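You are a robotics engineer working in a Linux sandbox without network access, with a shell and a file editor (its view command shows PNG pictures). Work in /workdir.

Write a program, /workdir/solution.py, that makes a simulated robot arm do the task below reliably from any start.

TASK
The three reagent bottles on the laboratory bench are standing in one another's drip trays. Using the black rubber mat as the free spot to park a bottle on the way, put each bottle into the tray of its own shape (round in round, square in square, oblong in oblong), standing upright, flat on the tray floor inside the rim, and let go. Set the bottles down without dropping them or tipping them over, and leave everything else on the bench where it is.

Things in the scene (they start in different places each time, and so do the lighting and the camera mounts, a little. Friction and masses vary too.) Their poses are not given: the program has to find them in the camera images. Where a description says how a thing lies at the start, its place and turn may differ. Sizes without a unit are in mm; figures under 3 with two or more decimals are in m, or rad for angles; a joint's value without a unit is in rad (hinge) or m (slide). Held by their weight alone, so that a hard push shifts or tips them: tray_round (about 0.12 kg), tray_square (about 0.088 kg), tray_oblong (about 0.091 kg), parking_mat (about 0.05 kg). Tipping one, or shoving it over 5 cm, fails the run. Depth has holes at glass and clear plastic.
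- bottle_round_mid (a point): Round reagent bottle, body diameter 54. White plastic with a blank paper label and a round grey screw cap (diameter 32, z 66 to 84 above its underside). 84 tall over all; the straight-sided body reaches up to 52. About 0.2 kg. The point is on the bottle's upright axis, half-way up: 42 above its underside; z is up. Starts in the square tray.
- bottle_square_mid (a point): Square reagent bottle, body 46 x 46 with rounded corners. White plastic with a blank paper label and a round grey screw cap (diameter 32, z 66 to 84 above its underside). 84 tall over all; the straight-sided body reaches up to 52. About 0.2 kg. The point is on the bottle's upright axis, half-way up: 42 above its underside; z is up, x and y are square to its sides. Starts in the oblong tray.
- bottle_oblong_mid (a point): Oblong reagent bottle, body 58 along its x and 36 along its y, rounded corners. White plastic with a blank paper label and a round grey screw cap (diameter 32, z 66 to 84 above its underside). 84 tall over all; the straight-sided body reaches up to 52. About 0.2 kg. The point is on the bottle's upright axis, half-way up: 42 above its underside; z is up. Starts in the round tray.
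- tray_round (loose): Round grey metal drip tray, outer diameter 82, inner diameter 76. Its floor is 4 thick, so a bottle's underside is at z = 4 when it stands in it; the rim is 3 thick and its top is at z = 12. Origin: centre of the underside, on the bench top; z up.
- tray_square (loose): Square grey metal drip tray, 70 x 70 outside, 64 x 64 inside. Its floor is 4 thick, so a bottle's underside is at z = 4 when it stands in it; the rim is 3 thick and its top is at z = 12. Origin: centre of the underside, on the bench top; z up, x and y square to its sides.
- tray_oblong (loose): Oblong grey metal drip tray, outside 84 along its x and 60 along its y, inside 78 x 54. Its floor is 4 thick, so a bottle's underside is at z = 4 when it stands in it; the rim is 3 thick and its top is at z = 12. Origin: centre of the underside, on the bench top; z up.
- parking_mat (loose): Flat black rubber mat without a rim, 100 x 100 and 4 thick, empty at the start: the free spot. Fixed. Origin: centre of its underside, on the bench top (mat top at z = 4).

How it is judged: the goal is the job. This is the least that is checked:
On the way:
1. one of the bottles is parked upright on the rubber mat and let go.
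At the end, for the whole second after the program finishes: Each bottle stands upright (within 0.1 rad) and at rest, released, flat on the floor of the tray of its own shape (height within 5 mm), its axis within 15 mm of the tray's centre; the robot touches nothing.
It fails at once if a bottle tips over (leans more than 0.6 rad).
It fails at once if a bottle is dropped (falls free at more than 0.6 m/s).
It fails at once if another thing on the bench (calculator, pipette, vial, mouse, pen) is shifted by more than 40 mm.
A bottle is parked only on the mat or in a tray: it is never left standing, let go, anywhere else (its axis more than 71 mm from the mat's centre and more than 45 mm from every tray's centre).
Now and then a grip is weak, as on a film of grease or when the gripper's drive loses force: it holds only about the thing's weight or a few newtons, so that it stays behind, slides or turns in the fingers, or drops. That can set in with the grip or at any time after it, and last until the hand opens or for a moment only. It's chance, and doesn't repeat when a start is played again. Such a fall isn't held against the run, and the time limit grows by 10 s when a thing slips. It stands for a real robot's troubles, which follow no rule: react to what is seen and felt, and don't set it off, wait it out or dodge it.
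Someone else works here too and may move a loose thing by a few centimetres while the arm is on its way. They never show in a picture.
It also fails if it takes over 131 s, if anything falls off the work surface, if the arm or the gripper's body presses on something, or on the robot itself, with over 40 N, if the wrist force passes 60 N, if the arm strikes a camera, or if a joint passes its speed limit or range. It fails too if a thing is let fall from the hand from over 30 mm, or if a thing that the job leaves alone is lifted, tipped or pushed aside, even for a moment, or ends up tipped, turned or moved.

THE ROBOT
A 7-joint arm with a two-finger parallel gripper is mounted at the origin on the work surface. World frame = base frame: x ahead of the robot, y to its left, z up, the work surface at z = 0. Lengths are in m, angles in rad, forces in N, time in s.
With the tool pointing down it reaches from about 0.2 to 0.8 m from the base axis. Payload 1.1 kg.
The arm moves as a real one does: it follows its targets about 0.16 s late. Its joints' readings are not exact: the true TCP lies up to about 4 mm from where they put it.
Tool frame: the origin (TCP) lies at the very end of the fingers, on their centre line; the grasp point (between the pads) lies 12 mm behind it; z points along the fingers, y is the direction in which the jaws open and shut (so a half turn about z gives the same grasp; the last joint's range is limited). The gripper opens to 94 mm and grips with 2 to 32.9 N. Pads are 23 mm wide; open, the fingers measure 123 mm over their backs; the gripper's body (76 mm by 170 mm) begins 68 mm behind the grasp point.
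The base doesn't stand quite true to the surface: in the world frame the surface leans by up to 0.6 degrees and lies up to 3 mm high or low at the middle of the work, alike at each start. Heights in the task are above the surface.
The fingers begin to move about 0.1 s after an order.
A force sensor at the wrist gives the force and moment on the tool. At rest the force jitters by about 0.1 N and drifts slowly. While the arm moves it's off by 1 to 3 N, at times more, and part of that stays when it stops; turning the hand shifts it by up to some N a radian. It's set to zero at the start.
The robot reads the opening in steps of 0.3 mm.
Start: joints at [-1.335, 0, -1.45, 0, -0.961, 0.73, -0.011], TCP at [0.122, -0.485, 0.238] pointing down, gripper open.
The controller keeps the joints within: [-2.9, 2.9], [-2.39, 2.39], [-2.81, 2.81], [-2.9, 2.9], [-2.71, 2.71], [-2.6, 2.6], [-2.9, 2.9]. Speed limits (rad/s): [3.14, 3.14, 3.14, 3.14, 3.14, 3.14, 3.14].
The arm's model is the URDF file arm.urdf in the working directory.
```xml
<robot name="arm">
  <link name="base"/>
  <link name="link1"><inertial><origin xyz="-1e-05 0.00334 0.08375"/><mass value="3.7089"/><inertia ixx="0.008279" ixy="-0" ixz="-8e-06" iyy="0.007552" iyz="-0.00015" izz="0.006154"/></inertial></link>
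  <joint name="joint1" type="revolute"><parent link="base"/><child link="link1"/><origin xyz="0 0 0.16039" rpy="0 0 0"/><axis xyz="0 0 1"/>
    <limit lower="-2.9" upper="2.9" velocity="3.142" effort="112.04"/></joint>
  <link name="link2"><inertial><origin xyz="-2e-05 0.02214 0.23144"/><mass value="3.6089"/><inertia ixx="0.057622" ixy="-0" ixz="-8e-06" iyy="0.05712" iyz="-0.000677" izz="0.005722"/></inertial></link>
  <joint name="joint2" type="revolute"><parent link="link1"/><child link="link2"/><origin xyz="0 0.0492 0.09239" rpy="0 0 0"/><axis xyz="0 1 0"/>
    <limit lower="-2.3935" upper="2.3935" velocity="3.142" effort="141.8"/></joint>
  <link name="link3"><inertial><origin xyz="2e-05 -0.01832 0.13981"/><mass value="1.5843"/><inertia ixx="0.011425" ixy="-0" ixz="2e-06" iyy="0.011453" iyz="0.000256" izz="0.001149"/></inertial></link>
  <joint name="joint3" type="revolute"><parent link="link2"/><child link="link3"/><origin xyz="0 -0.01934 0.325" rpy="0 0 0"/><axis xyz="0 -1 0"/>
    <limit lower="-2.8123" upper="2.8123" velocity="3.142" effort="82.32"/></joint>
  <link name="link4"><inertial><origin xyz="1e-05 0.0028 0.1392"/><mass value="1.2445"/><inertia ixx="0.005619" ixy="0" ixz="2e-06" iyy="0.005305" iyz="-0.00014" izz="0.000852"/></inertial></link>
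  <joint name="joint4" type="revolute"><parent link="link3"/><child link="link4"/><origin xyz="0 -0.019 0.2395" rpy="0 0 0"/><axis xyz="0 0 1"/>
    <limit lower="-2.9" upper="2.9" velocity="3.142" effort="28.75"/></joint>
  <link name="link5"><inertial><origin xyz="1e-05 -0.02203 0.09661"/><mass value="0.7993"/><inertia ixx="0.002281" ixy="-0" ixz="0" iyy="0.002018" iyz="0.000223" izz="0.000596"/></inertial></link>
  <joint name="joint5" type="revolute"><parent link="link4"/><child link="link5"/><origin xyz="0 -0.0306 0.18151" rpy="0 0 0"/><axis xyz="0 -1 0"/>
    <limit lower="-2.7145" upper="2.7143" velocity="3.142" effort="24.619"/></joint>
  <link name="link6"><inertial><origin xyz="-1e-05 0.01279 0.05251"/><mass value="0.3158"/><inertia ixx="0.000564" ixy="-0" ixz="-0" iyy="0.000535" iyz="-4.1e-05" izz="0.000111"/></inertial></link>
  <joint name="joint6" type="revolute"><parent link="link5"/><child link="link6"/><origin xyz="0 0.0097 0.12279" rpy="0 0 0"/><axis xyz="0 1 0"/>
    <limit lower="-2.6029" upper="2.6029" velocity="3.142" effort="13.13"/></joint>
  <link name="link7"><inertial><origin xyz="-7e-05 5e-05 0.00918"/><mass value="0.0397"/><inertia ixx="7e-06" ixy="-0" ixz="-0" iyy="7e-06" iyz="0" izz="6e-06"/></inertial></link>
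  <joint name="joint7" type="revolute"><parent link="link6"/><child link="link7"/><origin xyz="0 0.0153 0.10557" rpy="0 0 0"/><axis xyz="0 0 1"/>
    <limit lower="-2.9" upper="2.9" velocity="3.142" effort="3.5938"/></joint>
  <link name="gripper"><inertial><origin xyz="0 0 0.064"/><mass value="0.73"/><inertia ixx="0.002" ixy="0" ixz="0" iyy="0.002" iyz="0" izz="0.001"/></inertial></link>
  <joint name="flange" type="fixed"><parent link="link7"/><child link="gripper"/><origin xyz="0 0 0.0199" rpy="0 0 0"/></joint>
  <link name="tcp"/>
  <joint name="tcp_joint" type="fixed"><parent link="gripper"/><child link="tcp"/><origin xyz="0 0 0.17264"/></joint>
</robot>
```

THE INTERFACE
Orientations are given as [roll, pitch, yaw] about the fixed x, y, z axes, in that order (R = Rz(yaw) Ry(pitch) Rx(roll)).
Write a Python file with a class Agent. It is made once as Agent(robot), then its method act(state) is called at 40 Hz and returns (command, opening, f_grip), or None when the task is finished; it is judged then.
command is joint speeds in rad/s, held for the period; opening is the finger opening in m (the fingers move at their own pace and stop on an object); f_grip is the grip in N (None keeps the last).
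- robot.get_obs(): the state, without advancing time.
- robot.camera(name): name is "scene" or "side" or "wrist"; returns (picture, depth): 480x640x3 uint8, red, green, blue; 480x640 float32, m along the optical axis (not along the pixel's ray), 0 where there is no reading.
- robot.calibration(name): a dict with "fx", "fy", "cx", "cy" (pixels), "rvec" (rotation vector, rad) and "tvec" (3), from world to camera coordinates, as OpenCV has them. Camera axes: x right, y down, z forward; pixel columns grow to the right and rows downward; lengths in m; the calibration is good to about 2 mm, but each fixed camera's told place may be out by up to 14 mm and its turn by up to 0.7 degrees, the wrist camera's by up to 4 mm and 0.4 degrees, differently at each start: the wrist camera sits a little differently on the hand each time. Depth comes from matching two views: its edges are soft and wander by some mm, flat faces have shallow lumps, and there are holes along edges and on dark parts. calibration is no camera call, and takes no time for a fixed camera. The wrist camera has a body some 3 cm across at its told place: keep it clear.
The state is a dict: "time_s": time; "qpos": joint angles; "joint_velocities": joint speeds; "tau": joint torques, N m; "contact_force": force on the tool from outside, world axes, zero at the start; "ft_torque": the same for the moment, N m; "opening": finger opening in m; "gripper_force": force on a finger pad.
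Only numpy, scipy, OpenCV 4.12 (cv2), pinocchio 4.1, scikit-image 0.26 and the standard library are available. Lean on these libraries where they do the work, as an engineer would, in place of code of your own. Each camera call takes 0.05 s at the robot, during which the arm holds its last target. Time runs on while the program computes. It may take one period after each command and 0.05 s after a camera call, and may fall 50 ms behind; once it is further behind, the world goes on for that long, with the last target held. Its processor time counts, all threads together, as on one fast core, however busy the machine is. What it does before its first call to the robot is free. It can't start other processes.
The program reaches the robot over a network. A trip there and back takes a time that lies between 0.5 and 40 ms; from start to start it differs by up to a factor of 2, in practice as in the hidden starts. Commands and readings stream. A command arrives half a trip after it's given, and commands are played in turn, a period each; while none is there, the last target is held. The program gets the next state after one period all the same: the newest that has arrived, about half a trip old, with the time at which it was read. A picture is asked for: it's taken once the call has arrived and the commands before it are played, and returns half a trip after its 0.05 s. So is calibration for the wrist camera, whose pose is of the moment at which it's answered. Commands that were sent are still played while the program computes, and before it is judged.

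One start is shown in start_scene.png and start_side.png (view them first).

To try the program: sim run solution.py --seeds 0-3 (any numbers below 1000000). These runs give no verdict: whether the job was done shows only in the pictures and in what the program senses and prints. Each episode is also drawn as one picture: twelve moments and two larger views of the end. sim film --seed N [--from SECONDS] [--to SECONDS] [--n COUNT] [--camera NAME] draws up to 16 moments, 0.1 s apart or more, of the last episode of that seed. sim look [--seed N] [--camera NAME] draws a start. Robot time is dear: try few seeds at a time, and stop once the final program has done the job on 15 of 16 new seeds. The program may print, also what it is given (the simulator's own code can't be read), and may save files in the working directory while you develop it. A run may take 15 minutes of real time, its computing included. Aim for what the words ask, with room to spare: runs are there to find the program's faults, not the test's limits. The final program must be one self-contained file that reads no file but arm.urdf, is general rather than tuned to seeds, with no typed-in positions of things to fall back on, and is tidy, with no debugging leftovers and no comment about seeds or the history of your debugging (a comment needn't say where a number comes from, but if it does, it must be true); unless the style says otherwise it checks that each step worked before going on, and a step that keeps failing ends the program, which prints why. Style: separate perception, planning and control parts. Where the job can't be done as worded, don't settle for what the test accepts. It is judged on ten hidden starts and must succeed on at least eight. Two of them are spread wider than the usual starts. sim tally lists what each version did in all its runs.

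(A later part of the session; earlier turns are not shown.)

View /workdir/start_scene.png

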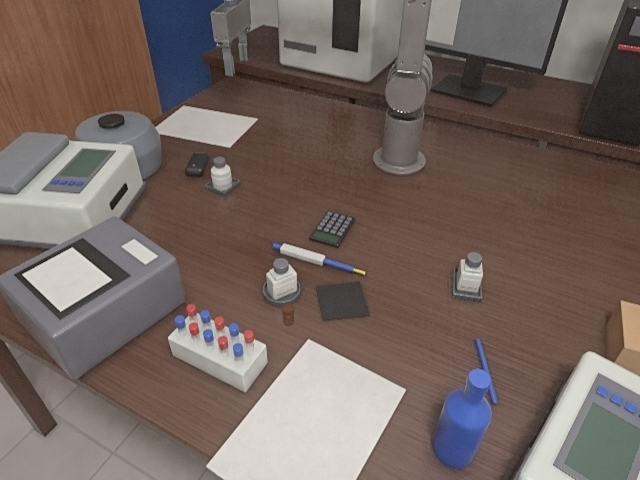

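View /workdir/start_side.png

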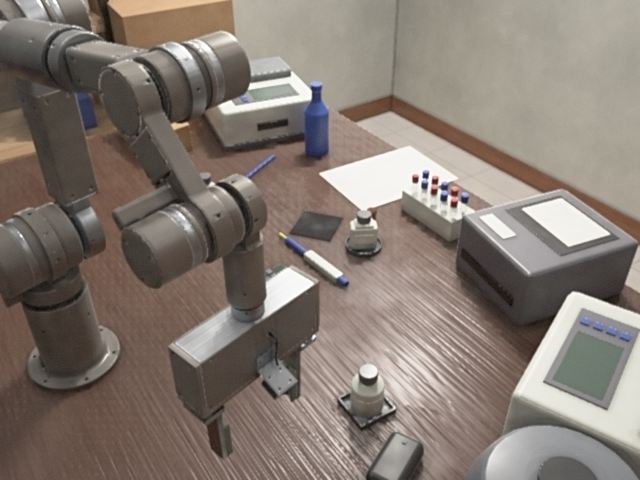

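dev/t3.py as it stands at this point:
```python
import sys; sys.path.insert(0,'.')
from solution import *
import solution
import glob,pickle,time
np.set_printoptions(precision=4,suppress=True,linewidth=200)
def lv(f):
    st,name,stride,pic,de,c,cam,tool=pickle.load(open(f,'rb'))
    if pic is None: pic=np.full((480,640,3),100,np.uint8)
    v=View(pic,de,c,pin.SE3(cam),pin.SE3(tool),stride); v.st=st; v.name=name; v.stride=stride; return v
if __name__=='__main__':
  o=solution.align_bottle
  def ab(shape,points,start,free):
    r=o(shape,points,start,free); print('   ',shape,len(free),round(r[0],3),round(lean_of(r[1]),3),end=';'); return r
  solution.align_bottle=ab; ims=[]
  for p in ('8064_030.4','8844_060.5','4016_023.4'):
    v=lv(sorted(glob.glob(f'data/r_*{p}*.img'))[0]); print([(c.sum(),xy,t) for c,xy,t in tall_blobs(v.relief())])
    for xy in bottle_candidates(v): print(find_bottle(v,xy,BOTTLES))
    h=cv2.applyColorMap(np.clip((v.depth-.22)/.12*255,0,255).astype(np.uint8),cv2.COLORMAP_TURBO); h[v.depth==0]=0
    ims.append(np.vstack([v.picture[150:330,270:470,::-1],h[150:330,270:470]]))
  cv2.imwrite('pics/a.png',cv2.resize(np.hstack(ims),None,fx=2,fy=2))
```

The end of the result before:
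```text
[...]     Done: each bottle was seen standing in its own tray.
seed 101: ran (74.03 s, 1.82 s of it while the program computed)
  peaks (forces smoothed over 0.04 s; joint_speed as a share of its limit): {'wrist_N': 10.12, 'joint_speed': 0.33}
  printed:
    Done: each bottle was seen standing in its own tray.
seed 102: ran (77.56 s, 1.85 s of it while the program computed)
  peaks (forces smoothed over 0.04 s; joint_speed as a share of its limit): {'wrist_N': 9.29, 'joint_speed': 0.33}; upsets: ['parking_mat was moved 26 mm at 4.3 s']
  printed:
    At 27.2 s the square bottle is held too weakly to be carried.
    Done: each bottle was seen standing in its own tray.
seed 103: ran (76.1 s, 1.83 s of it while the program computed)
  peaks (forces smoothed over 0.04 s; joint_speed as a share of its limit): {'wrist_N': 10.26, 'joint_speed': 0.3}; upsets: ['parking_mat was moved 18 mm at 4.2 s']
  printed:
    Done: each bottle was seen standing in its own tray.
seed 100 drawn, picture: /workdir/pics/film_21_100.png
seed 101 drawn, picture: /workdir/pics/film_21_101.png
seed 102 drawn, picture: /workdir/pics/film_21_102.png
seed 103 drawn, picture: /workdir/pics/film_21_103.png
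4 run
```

```bash
cd /workdir; cat > dev/mont.py <<'E'
import sys,glob,cv2,numpy as np,os
rows=[]
for s in sys.argv[1:]:
    I=cv2.imread(max(glob.glob(f'pics/film_*_{s}.png'),key=os.path.getmtime)); a=I[:225,:300]; b=I[450:675,900:]
    d=np.clip(cv2.absdiff(cv2.blur(a,(2,2)),cv2.blur(b,(2,2))).astype(int)*5,0,255).astype(np.uint8)
    z=lambda x:cv2.resize(x[55:205,50:290],(576,360),interpolation=cv2.INTER_CUBIC)
    r=np.hstack([z(b),z(d),I[740:1100,200:460],I[740:1100,700:1200]]); cv2.putText(r,s,(5,25),0,.8,(0,255,255),2); rows.append(r)
cv2.imwrite('pics/a.png',np.vstack(rows))
E
python3 dev/mont.py 100 101 102 103
```

View /workdir/pics/a.png

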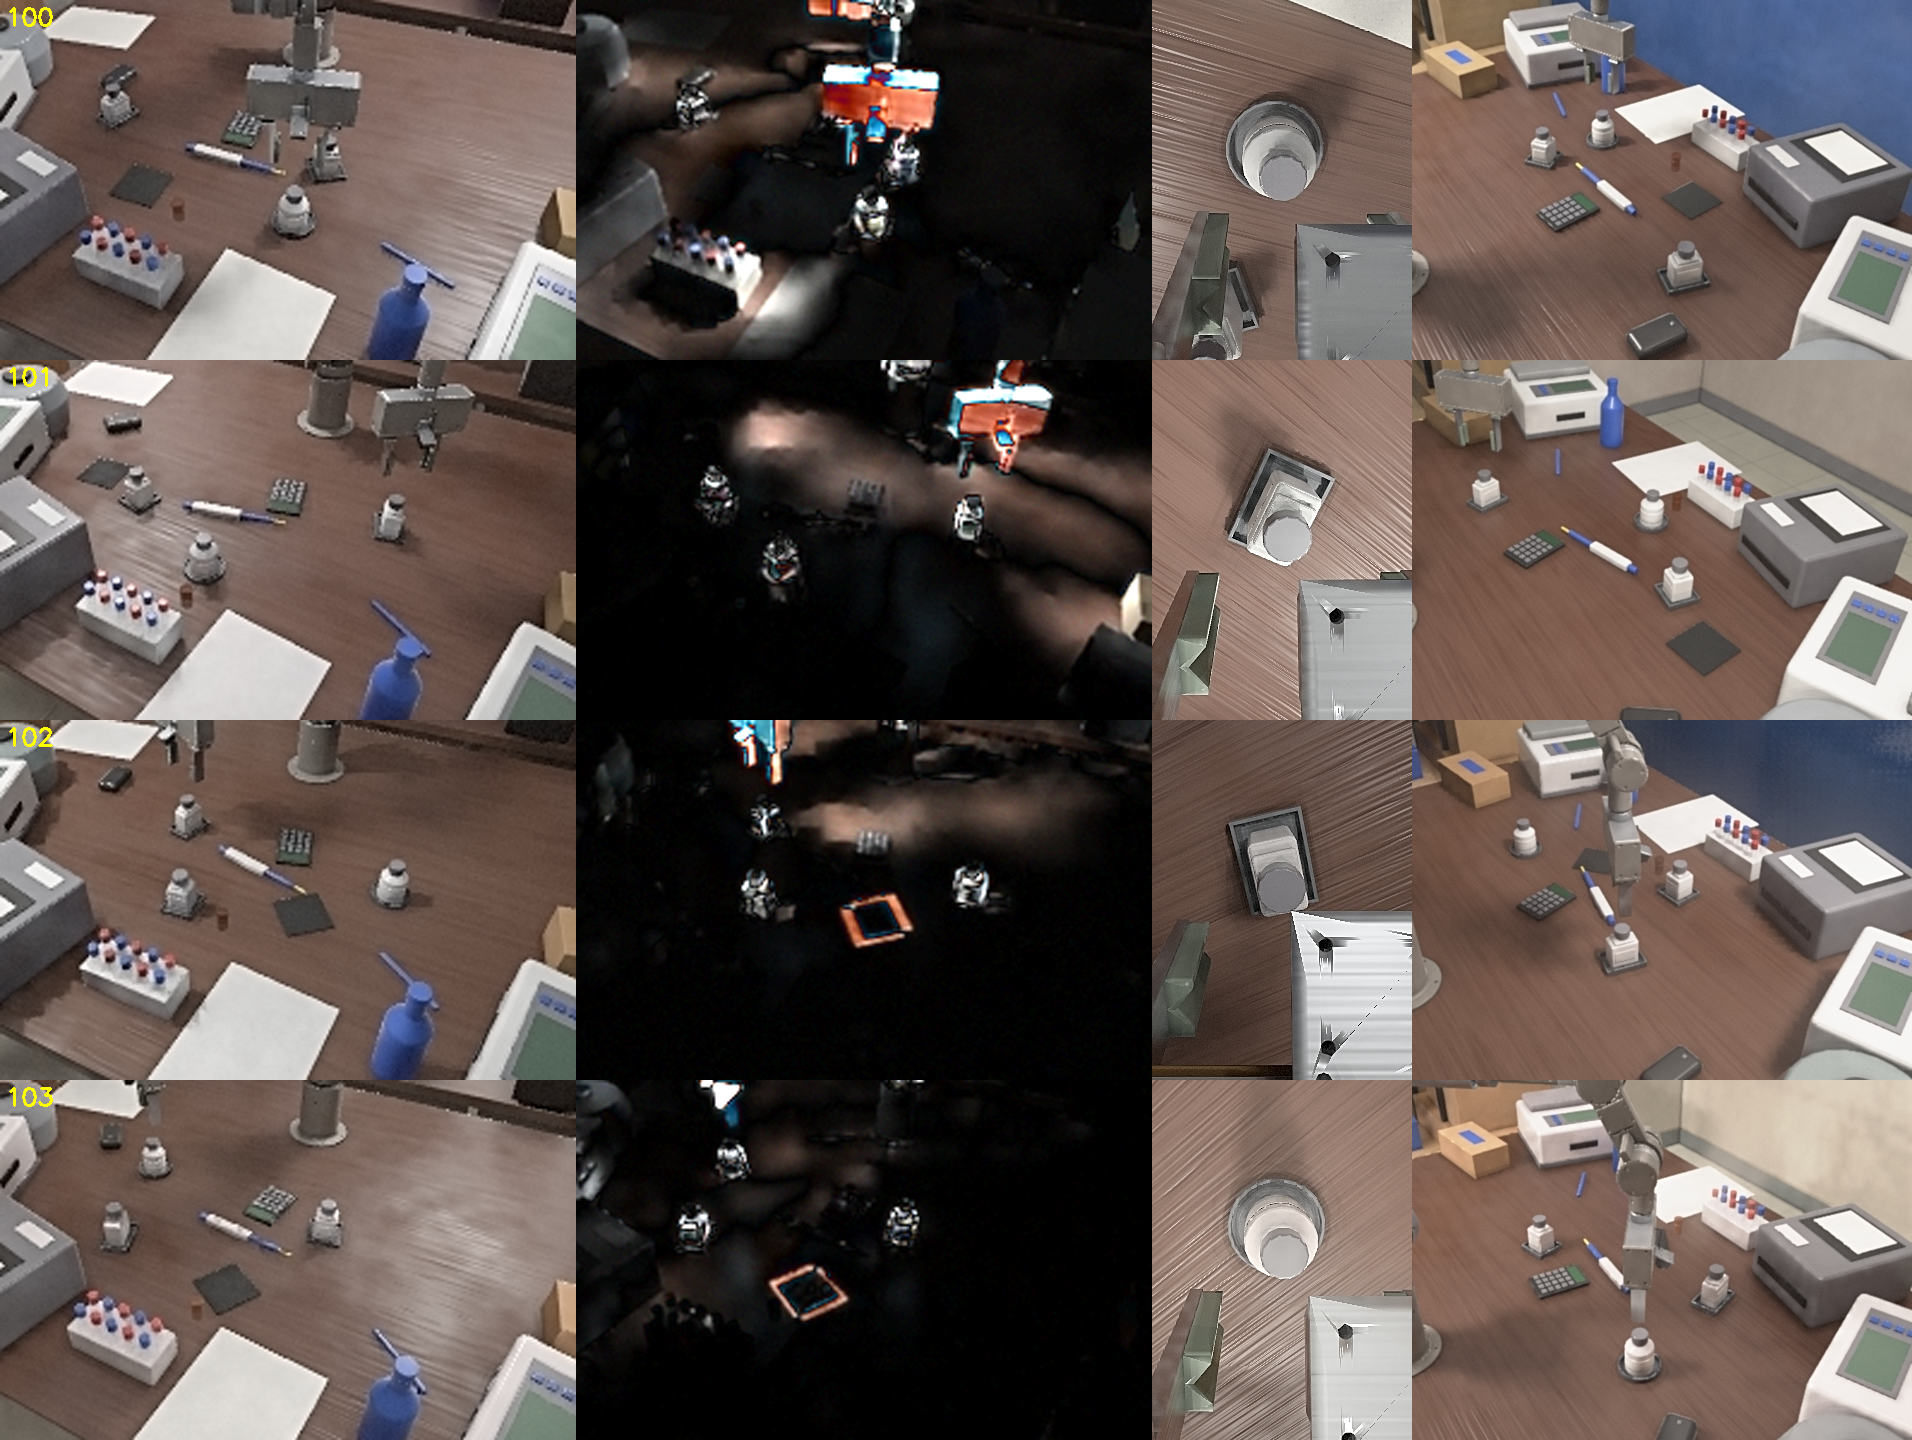

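```bash
cd /workdir; sim run solution.py --seeds 104-107 | grep -v drawn; python3 dev/mont.py 104 105 106 107
```

View /workdir/pics/a.png

```text
seed 104: ran (77.61 s, 1.69 s of it while the program computed)
  peaks (forces smoothed over 0.04 s; joint_speed as a share of its limit): {'wrist_N': 10.32, 'joint_speed': 0.41}
  printed:
    At 14.3 s the oblong bottle is not held steadily, and has slid 4 mm.
    Done: each bottle was seen standing in its own tray.
seed 105: ran (77.13 s, 1.8 s of it while the program computed)
  peaks (forces smoothed over 0.04 s; joint_speed as a share of its limit): {'wrist_N': 8.96, 'joint_speed': 0.34}; upsets: ['parking_mat was moved 29 mm at 6.0 s']
  printed:
    At 41.6 s the square bottle is held too weakly to be carried.
    Done: each bottle was seen standing in its own tray.
seed 106: ran (83.5 s, 1.76 s of it while the program computed)
  peaks (forces smoothed over 0.04 s; joint_speed as a share of its limit): {'wrist_N': 7.97, 'joint_speed': 0.41}
  printed:
    Done: each bottle was seen standing in its own tray.
seed 107: ran (82.44 s, 1.83 s of it while the program computed)
  peaks (forces smoothed over 0.04 s; joint_speed as a share of its limit): {'wrist_N': 7.59, 'joint_speed': 0.32}
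  printed:
    Done: each bottle was seen standing in its own tray.
4 run
```

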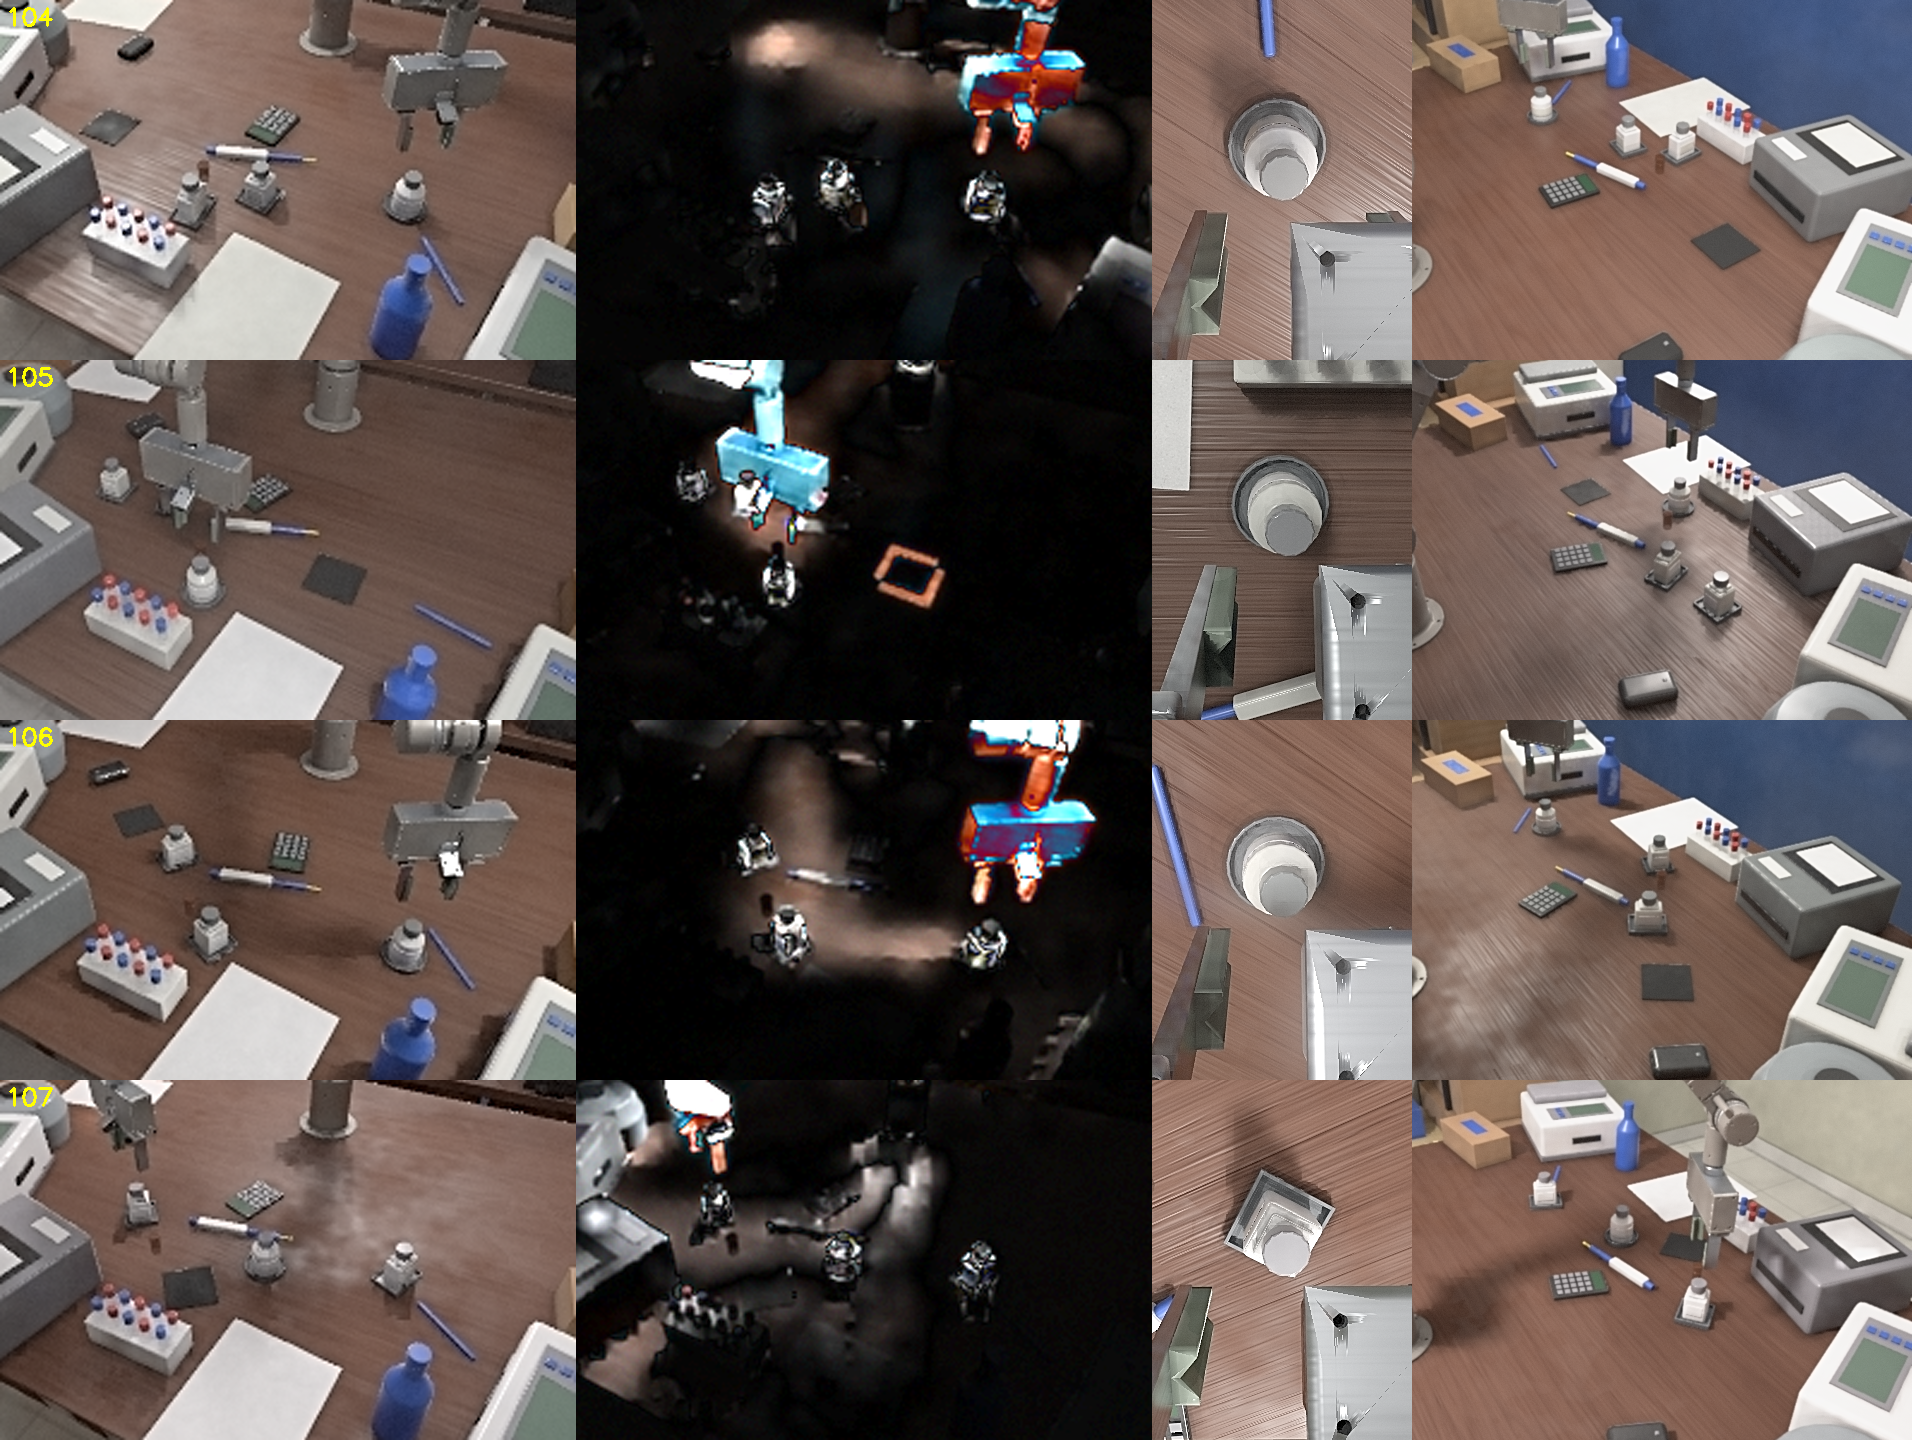

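```bash
cd /workdir; sim run solution.py --seeds 108-111 | grep -v drawn; python3 dev/mont.py 108 109 110 111
```

View /workdir/pics/a.png

```text
seed 108: ran (74.77 s, 1.78 s of it while the program computed)
  peaks (forces smoothed over 0.04 s; joint_speed as a share of its limit): {'wrist_N': 8.68, 'joint_speed': 0.32}; upsets: ['parking_mat was moved 27 mm at 2.7 s']
  printed:
    Done: each bottle was seen standing in its own tray.
seed 109: ran (78.15 s, 1.88 s of it while the program computed)
  peaks (forces smoothed over 0.04 s; joint_speed as a share of its limit): {'wrist_N': 8.57, 'joint_speed': 0.38}
  printed:
    Done: each bottle was seen standing in its own tray.
seed 110: ran (72.25 s, 1.93 s of it while the program computed)
  peaks (forces smoothed over 0.04 s; joint_speed as a share of its limit): {'wrist_N': 8.08, 'joint_speed': 0.35}
  printed:
    Done: each bottle was seen standing in its own tray.
seed 111: ran (69.51 s, 1.81 s of it while the program computed)
  peaks (forces smoothed over 0.04 s; joint_speed as a share of its limit): {'wrist_N': 7.71, 'joint_speed': 0.29}
  printed:
    Done: each bottle was seen standing in its own tray.
4 run
```

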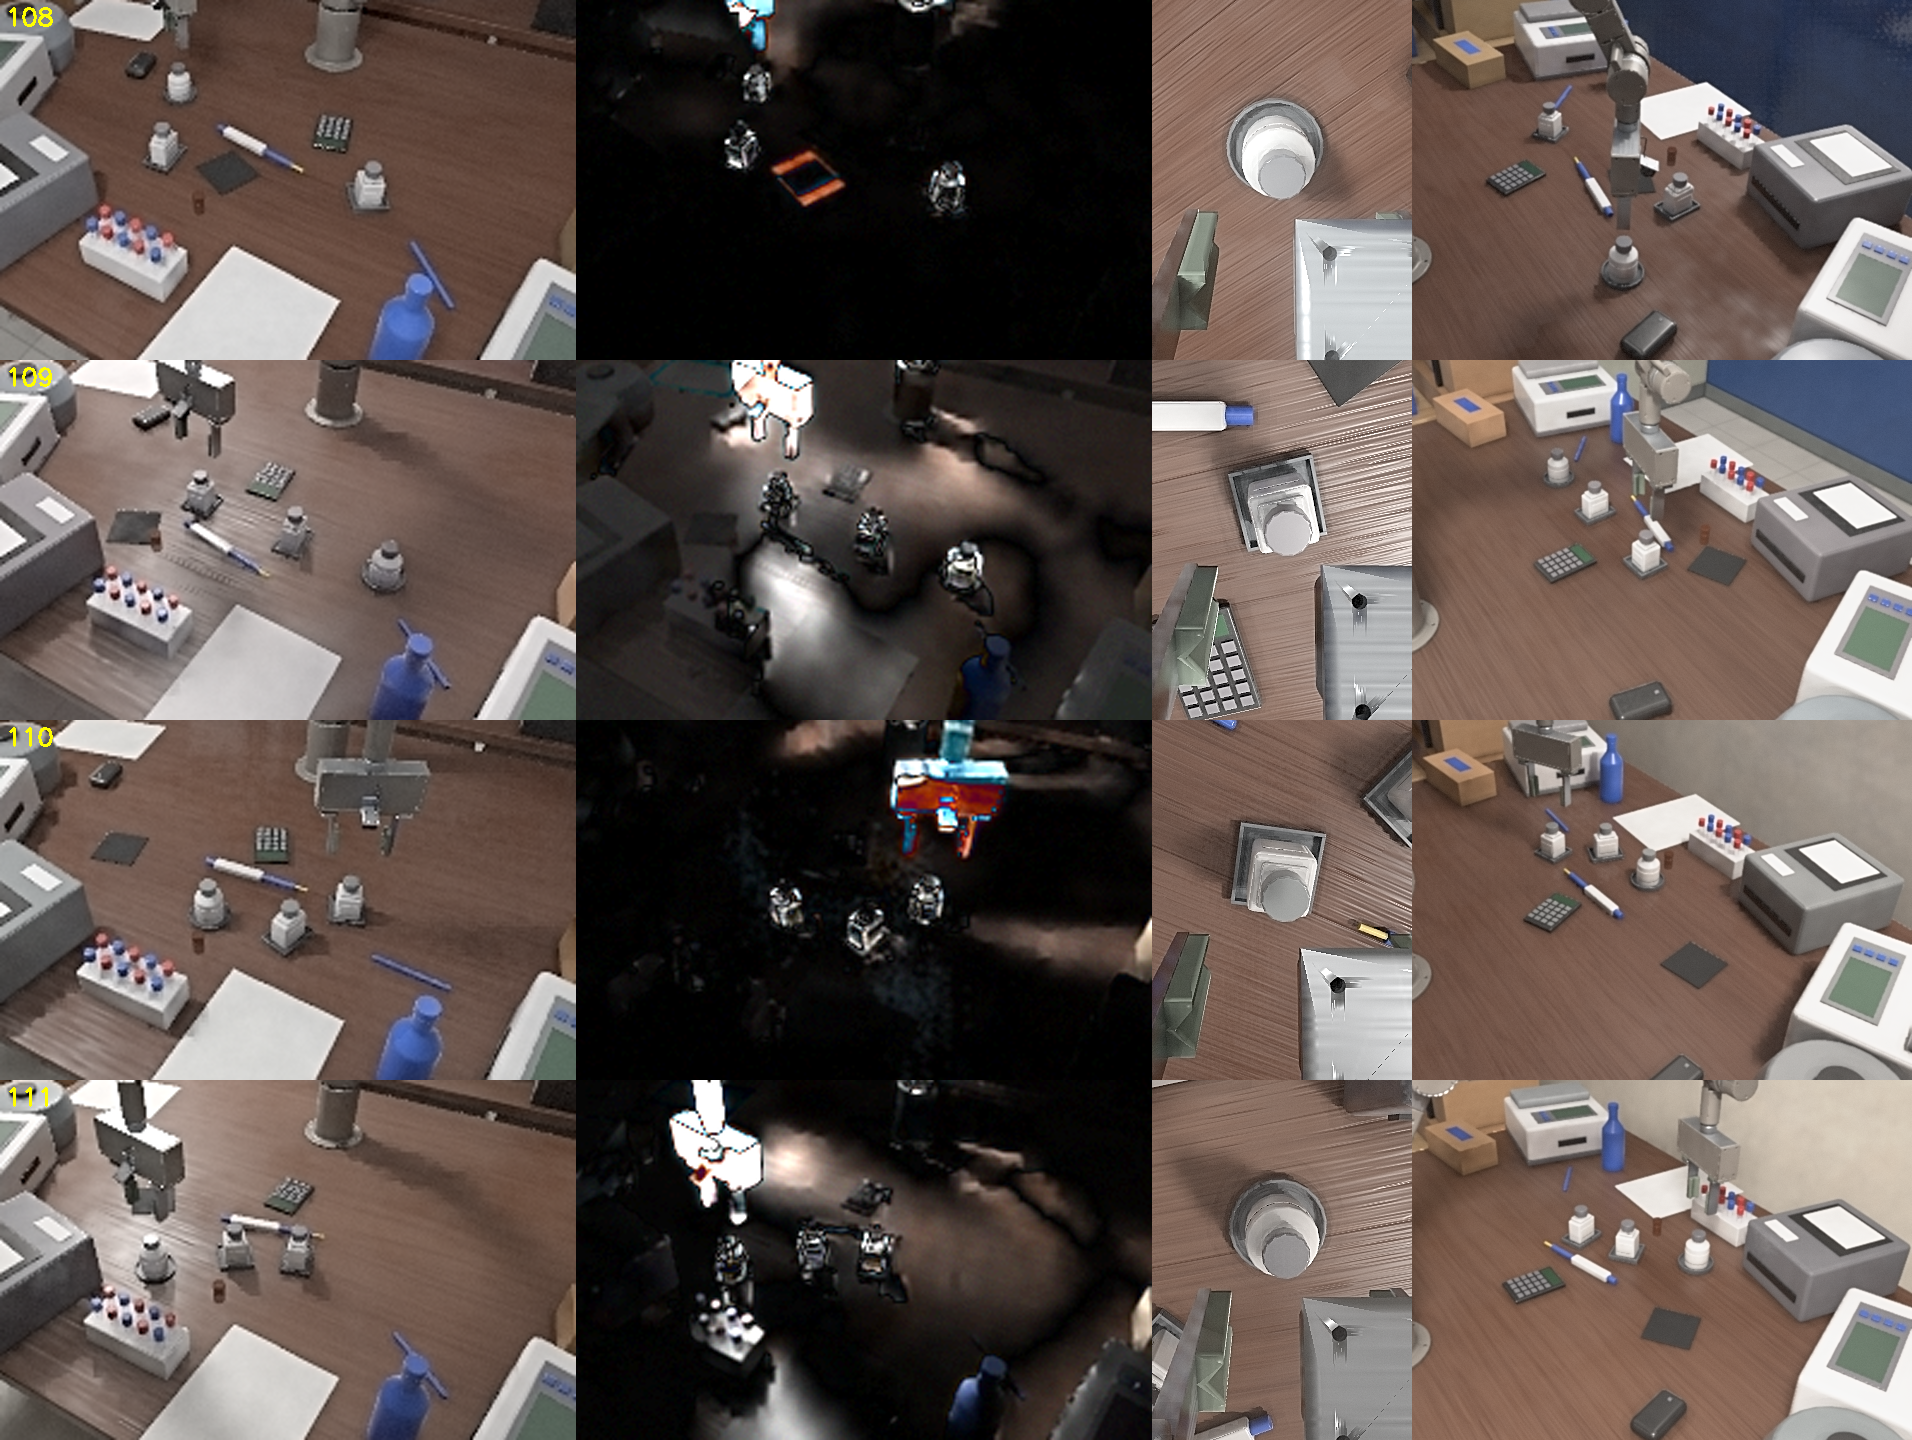

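```bash
cd /workdir; sim run solution.py --seeds 112-115 | grep -v drawn; python3 dev/mont.py 112 113 114 115; sim tally
```

View /workdir/pics/a.png

```text
seed 112: ran (80.65 s, 1.87 s of it while the program computed)
  peaks (forces smoothed over 0.04 s; joint_speed as a share of its limit): {'wrist_N': 7.88, 'joint_speed': 0.34}
  printed:
    Done: each bottle was seen standing in its own tray.
seed 113: ran (72.4 s, 1.83 s of it while the program computed)
  peaks (forces smoothed over 0.04 s; joint_speed as a share of its limit): {'wrist_N': 9.31, 'joint_speed': 0.29}
  printed:
    Done: each bottle was seen standing in its own tray.
seed 114: ran (78.75 s, 1.71 s of it while the program computed)
  peaks (forces smoothed over 0.04 s; joint_speed as a share of its limit): {'wrist_N': 8.45, 'joint_speed': 0.41}
  printed:
    Done: each bottle was seen standing in its own tray.
seed 115: ran (80.64 s, 1.77 s of it while the program computed)
  peaks (forces smoothed over 0.04 s; joint_speed as a share of its limit): {'wrist_N': 7.63, 'joint_speed': 0.34}
  printed:
    At 59.2 s the round bottle is held too weakly to be carried.
    Done: each bottle was seen standing in its own tray.
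4 run
version 1, dev/grab0.py: 4 runs, on seeds 0-3; peak wrist force 0 N, highest fall 0 mm, largest shift of a thing to be left alone 0 mm
version 2, dev/grab1.py: 2 runs, on seeds 3-4; peak wrist force 8 N, highest fall 0 mm, largest shift of a thing to be left alone 0 mm
version 3, dev/rec.py: 2 runs, on seeds 2-3; peak wrist force 17 N, highest fall 0 mm, largest shift of a thing to be left alone 0 mm
version 4, dev/rec.py: 6 runs, on seeds 5-10; peak wrist force 10 N, highest fall 0 mm, largest shift of a thing to be left alone 0 mm
version 5, dev/inj.py: 2 runs, on seeds 11-12; peak wrist force 8 N, highest fall 10 mm, largest shift of a thing to be left alone 0 mm
version 6, dev/inj2.py: 1 runs, on seeds 13; peak wrist force 2 N, highest fall 0 mm, largest shift of a thing to be left alone 0 mm
version 7, solution.py as it stands: 16 runs, on seeds 100-115; peak wrist force 10 N, highest fall 0 mm, largest shift of a thing to be left alone 0 mm
```

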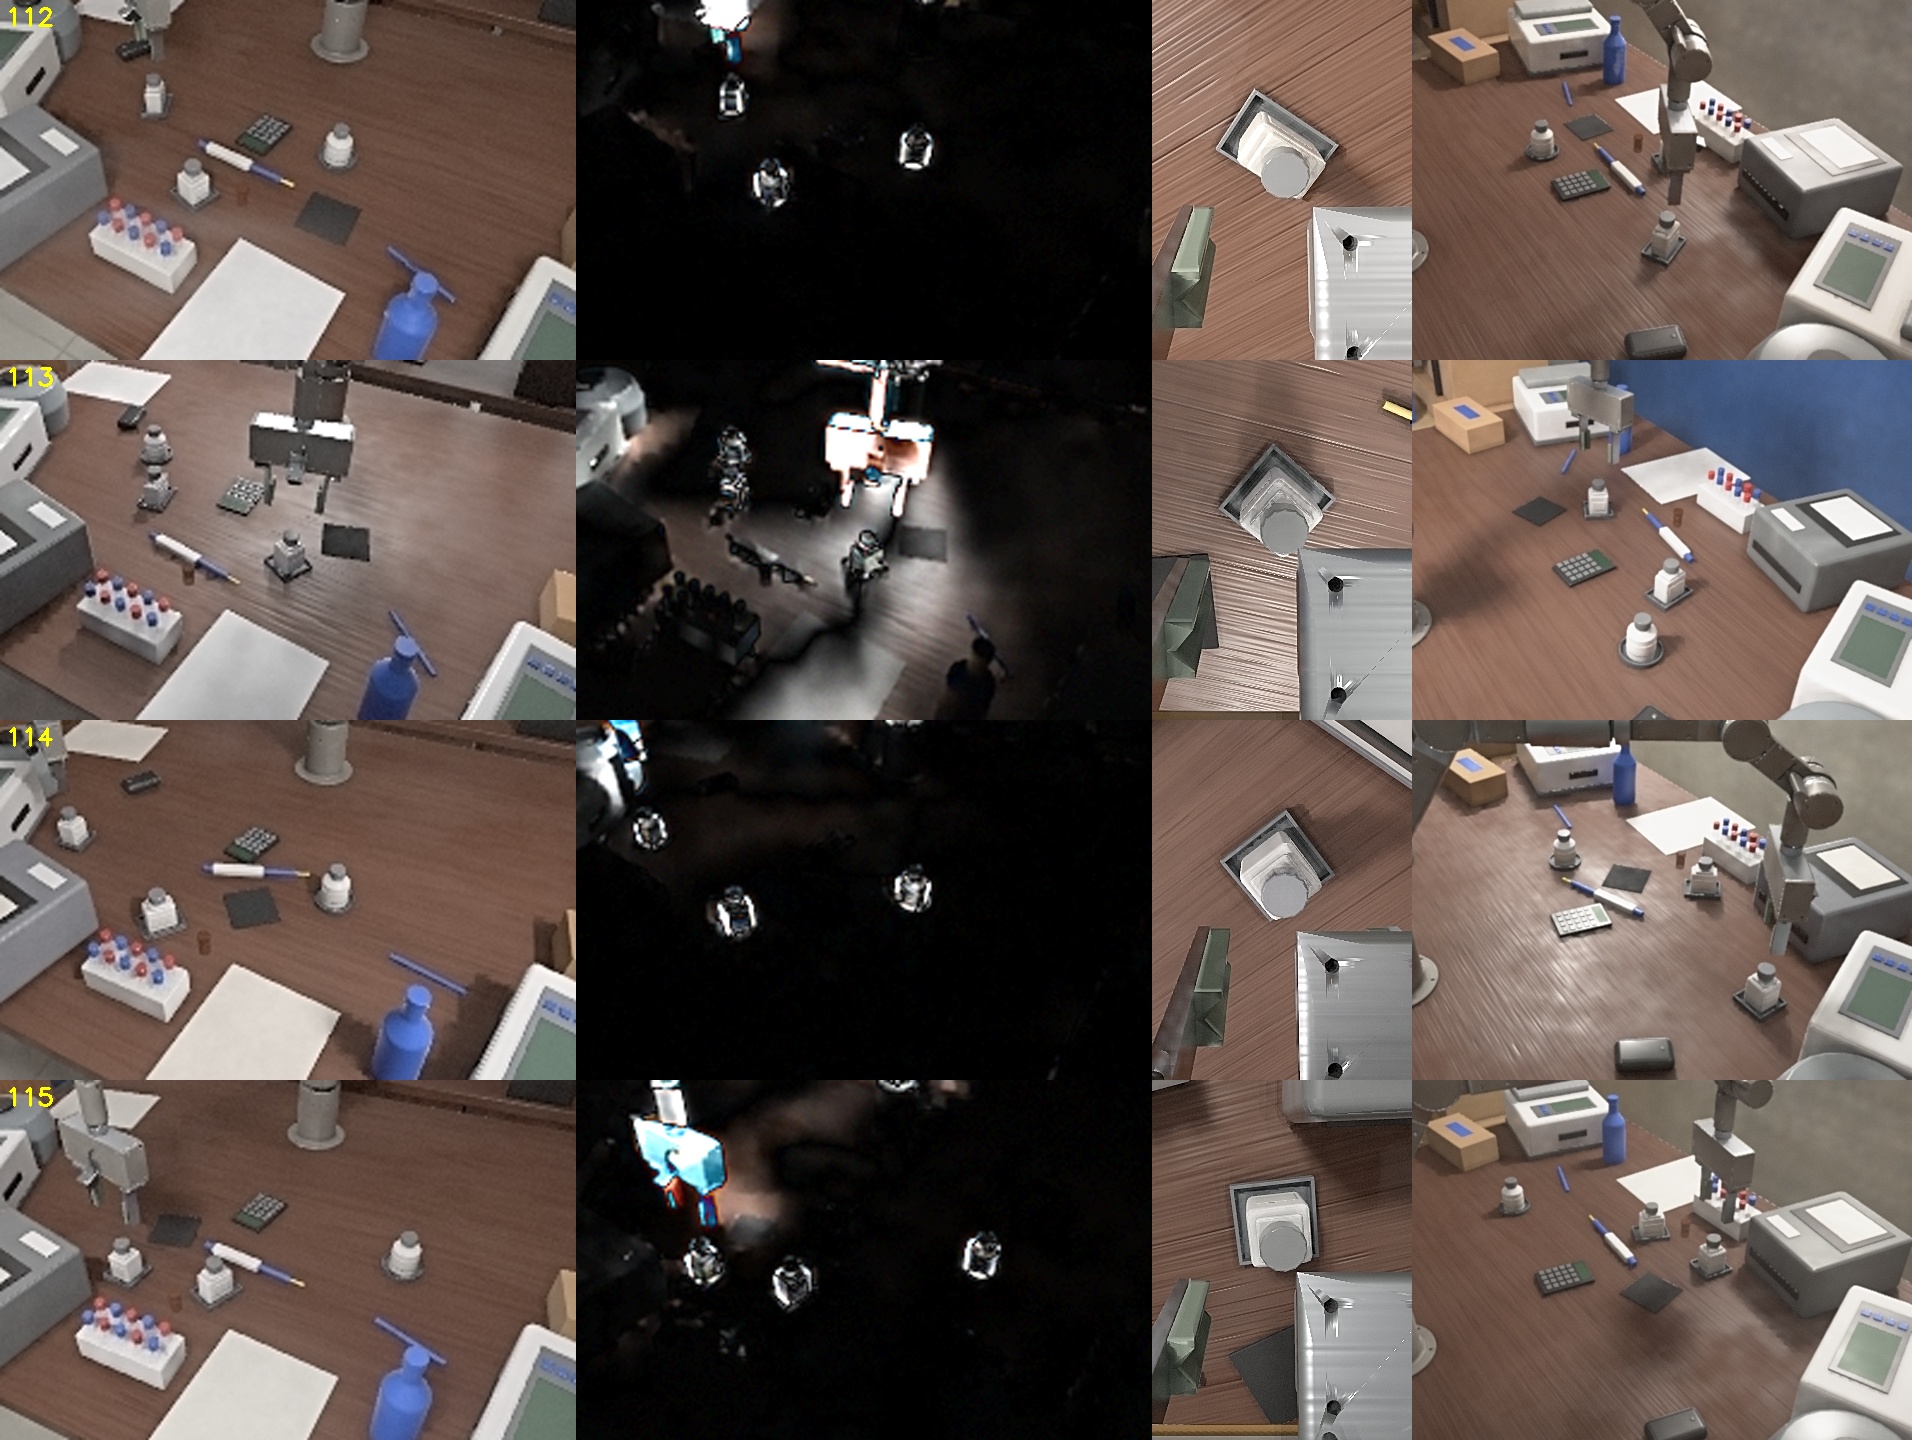

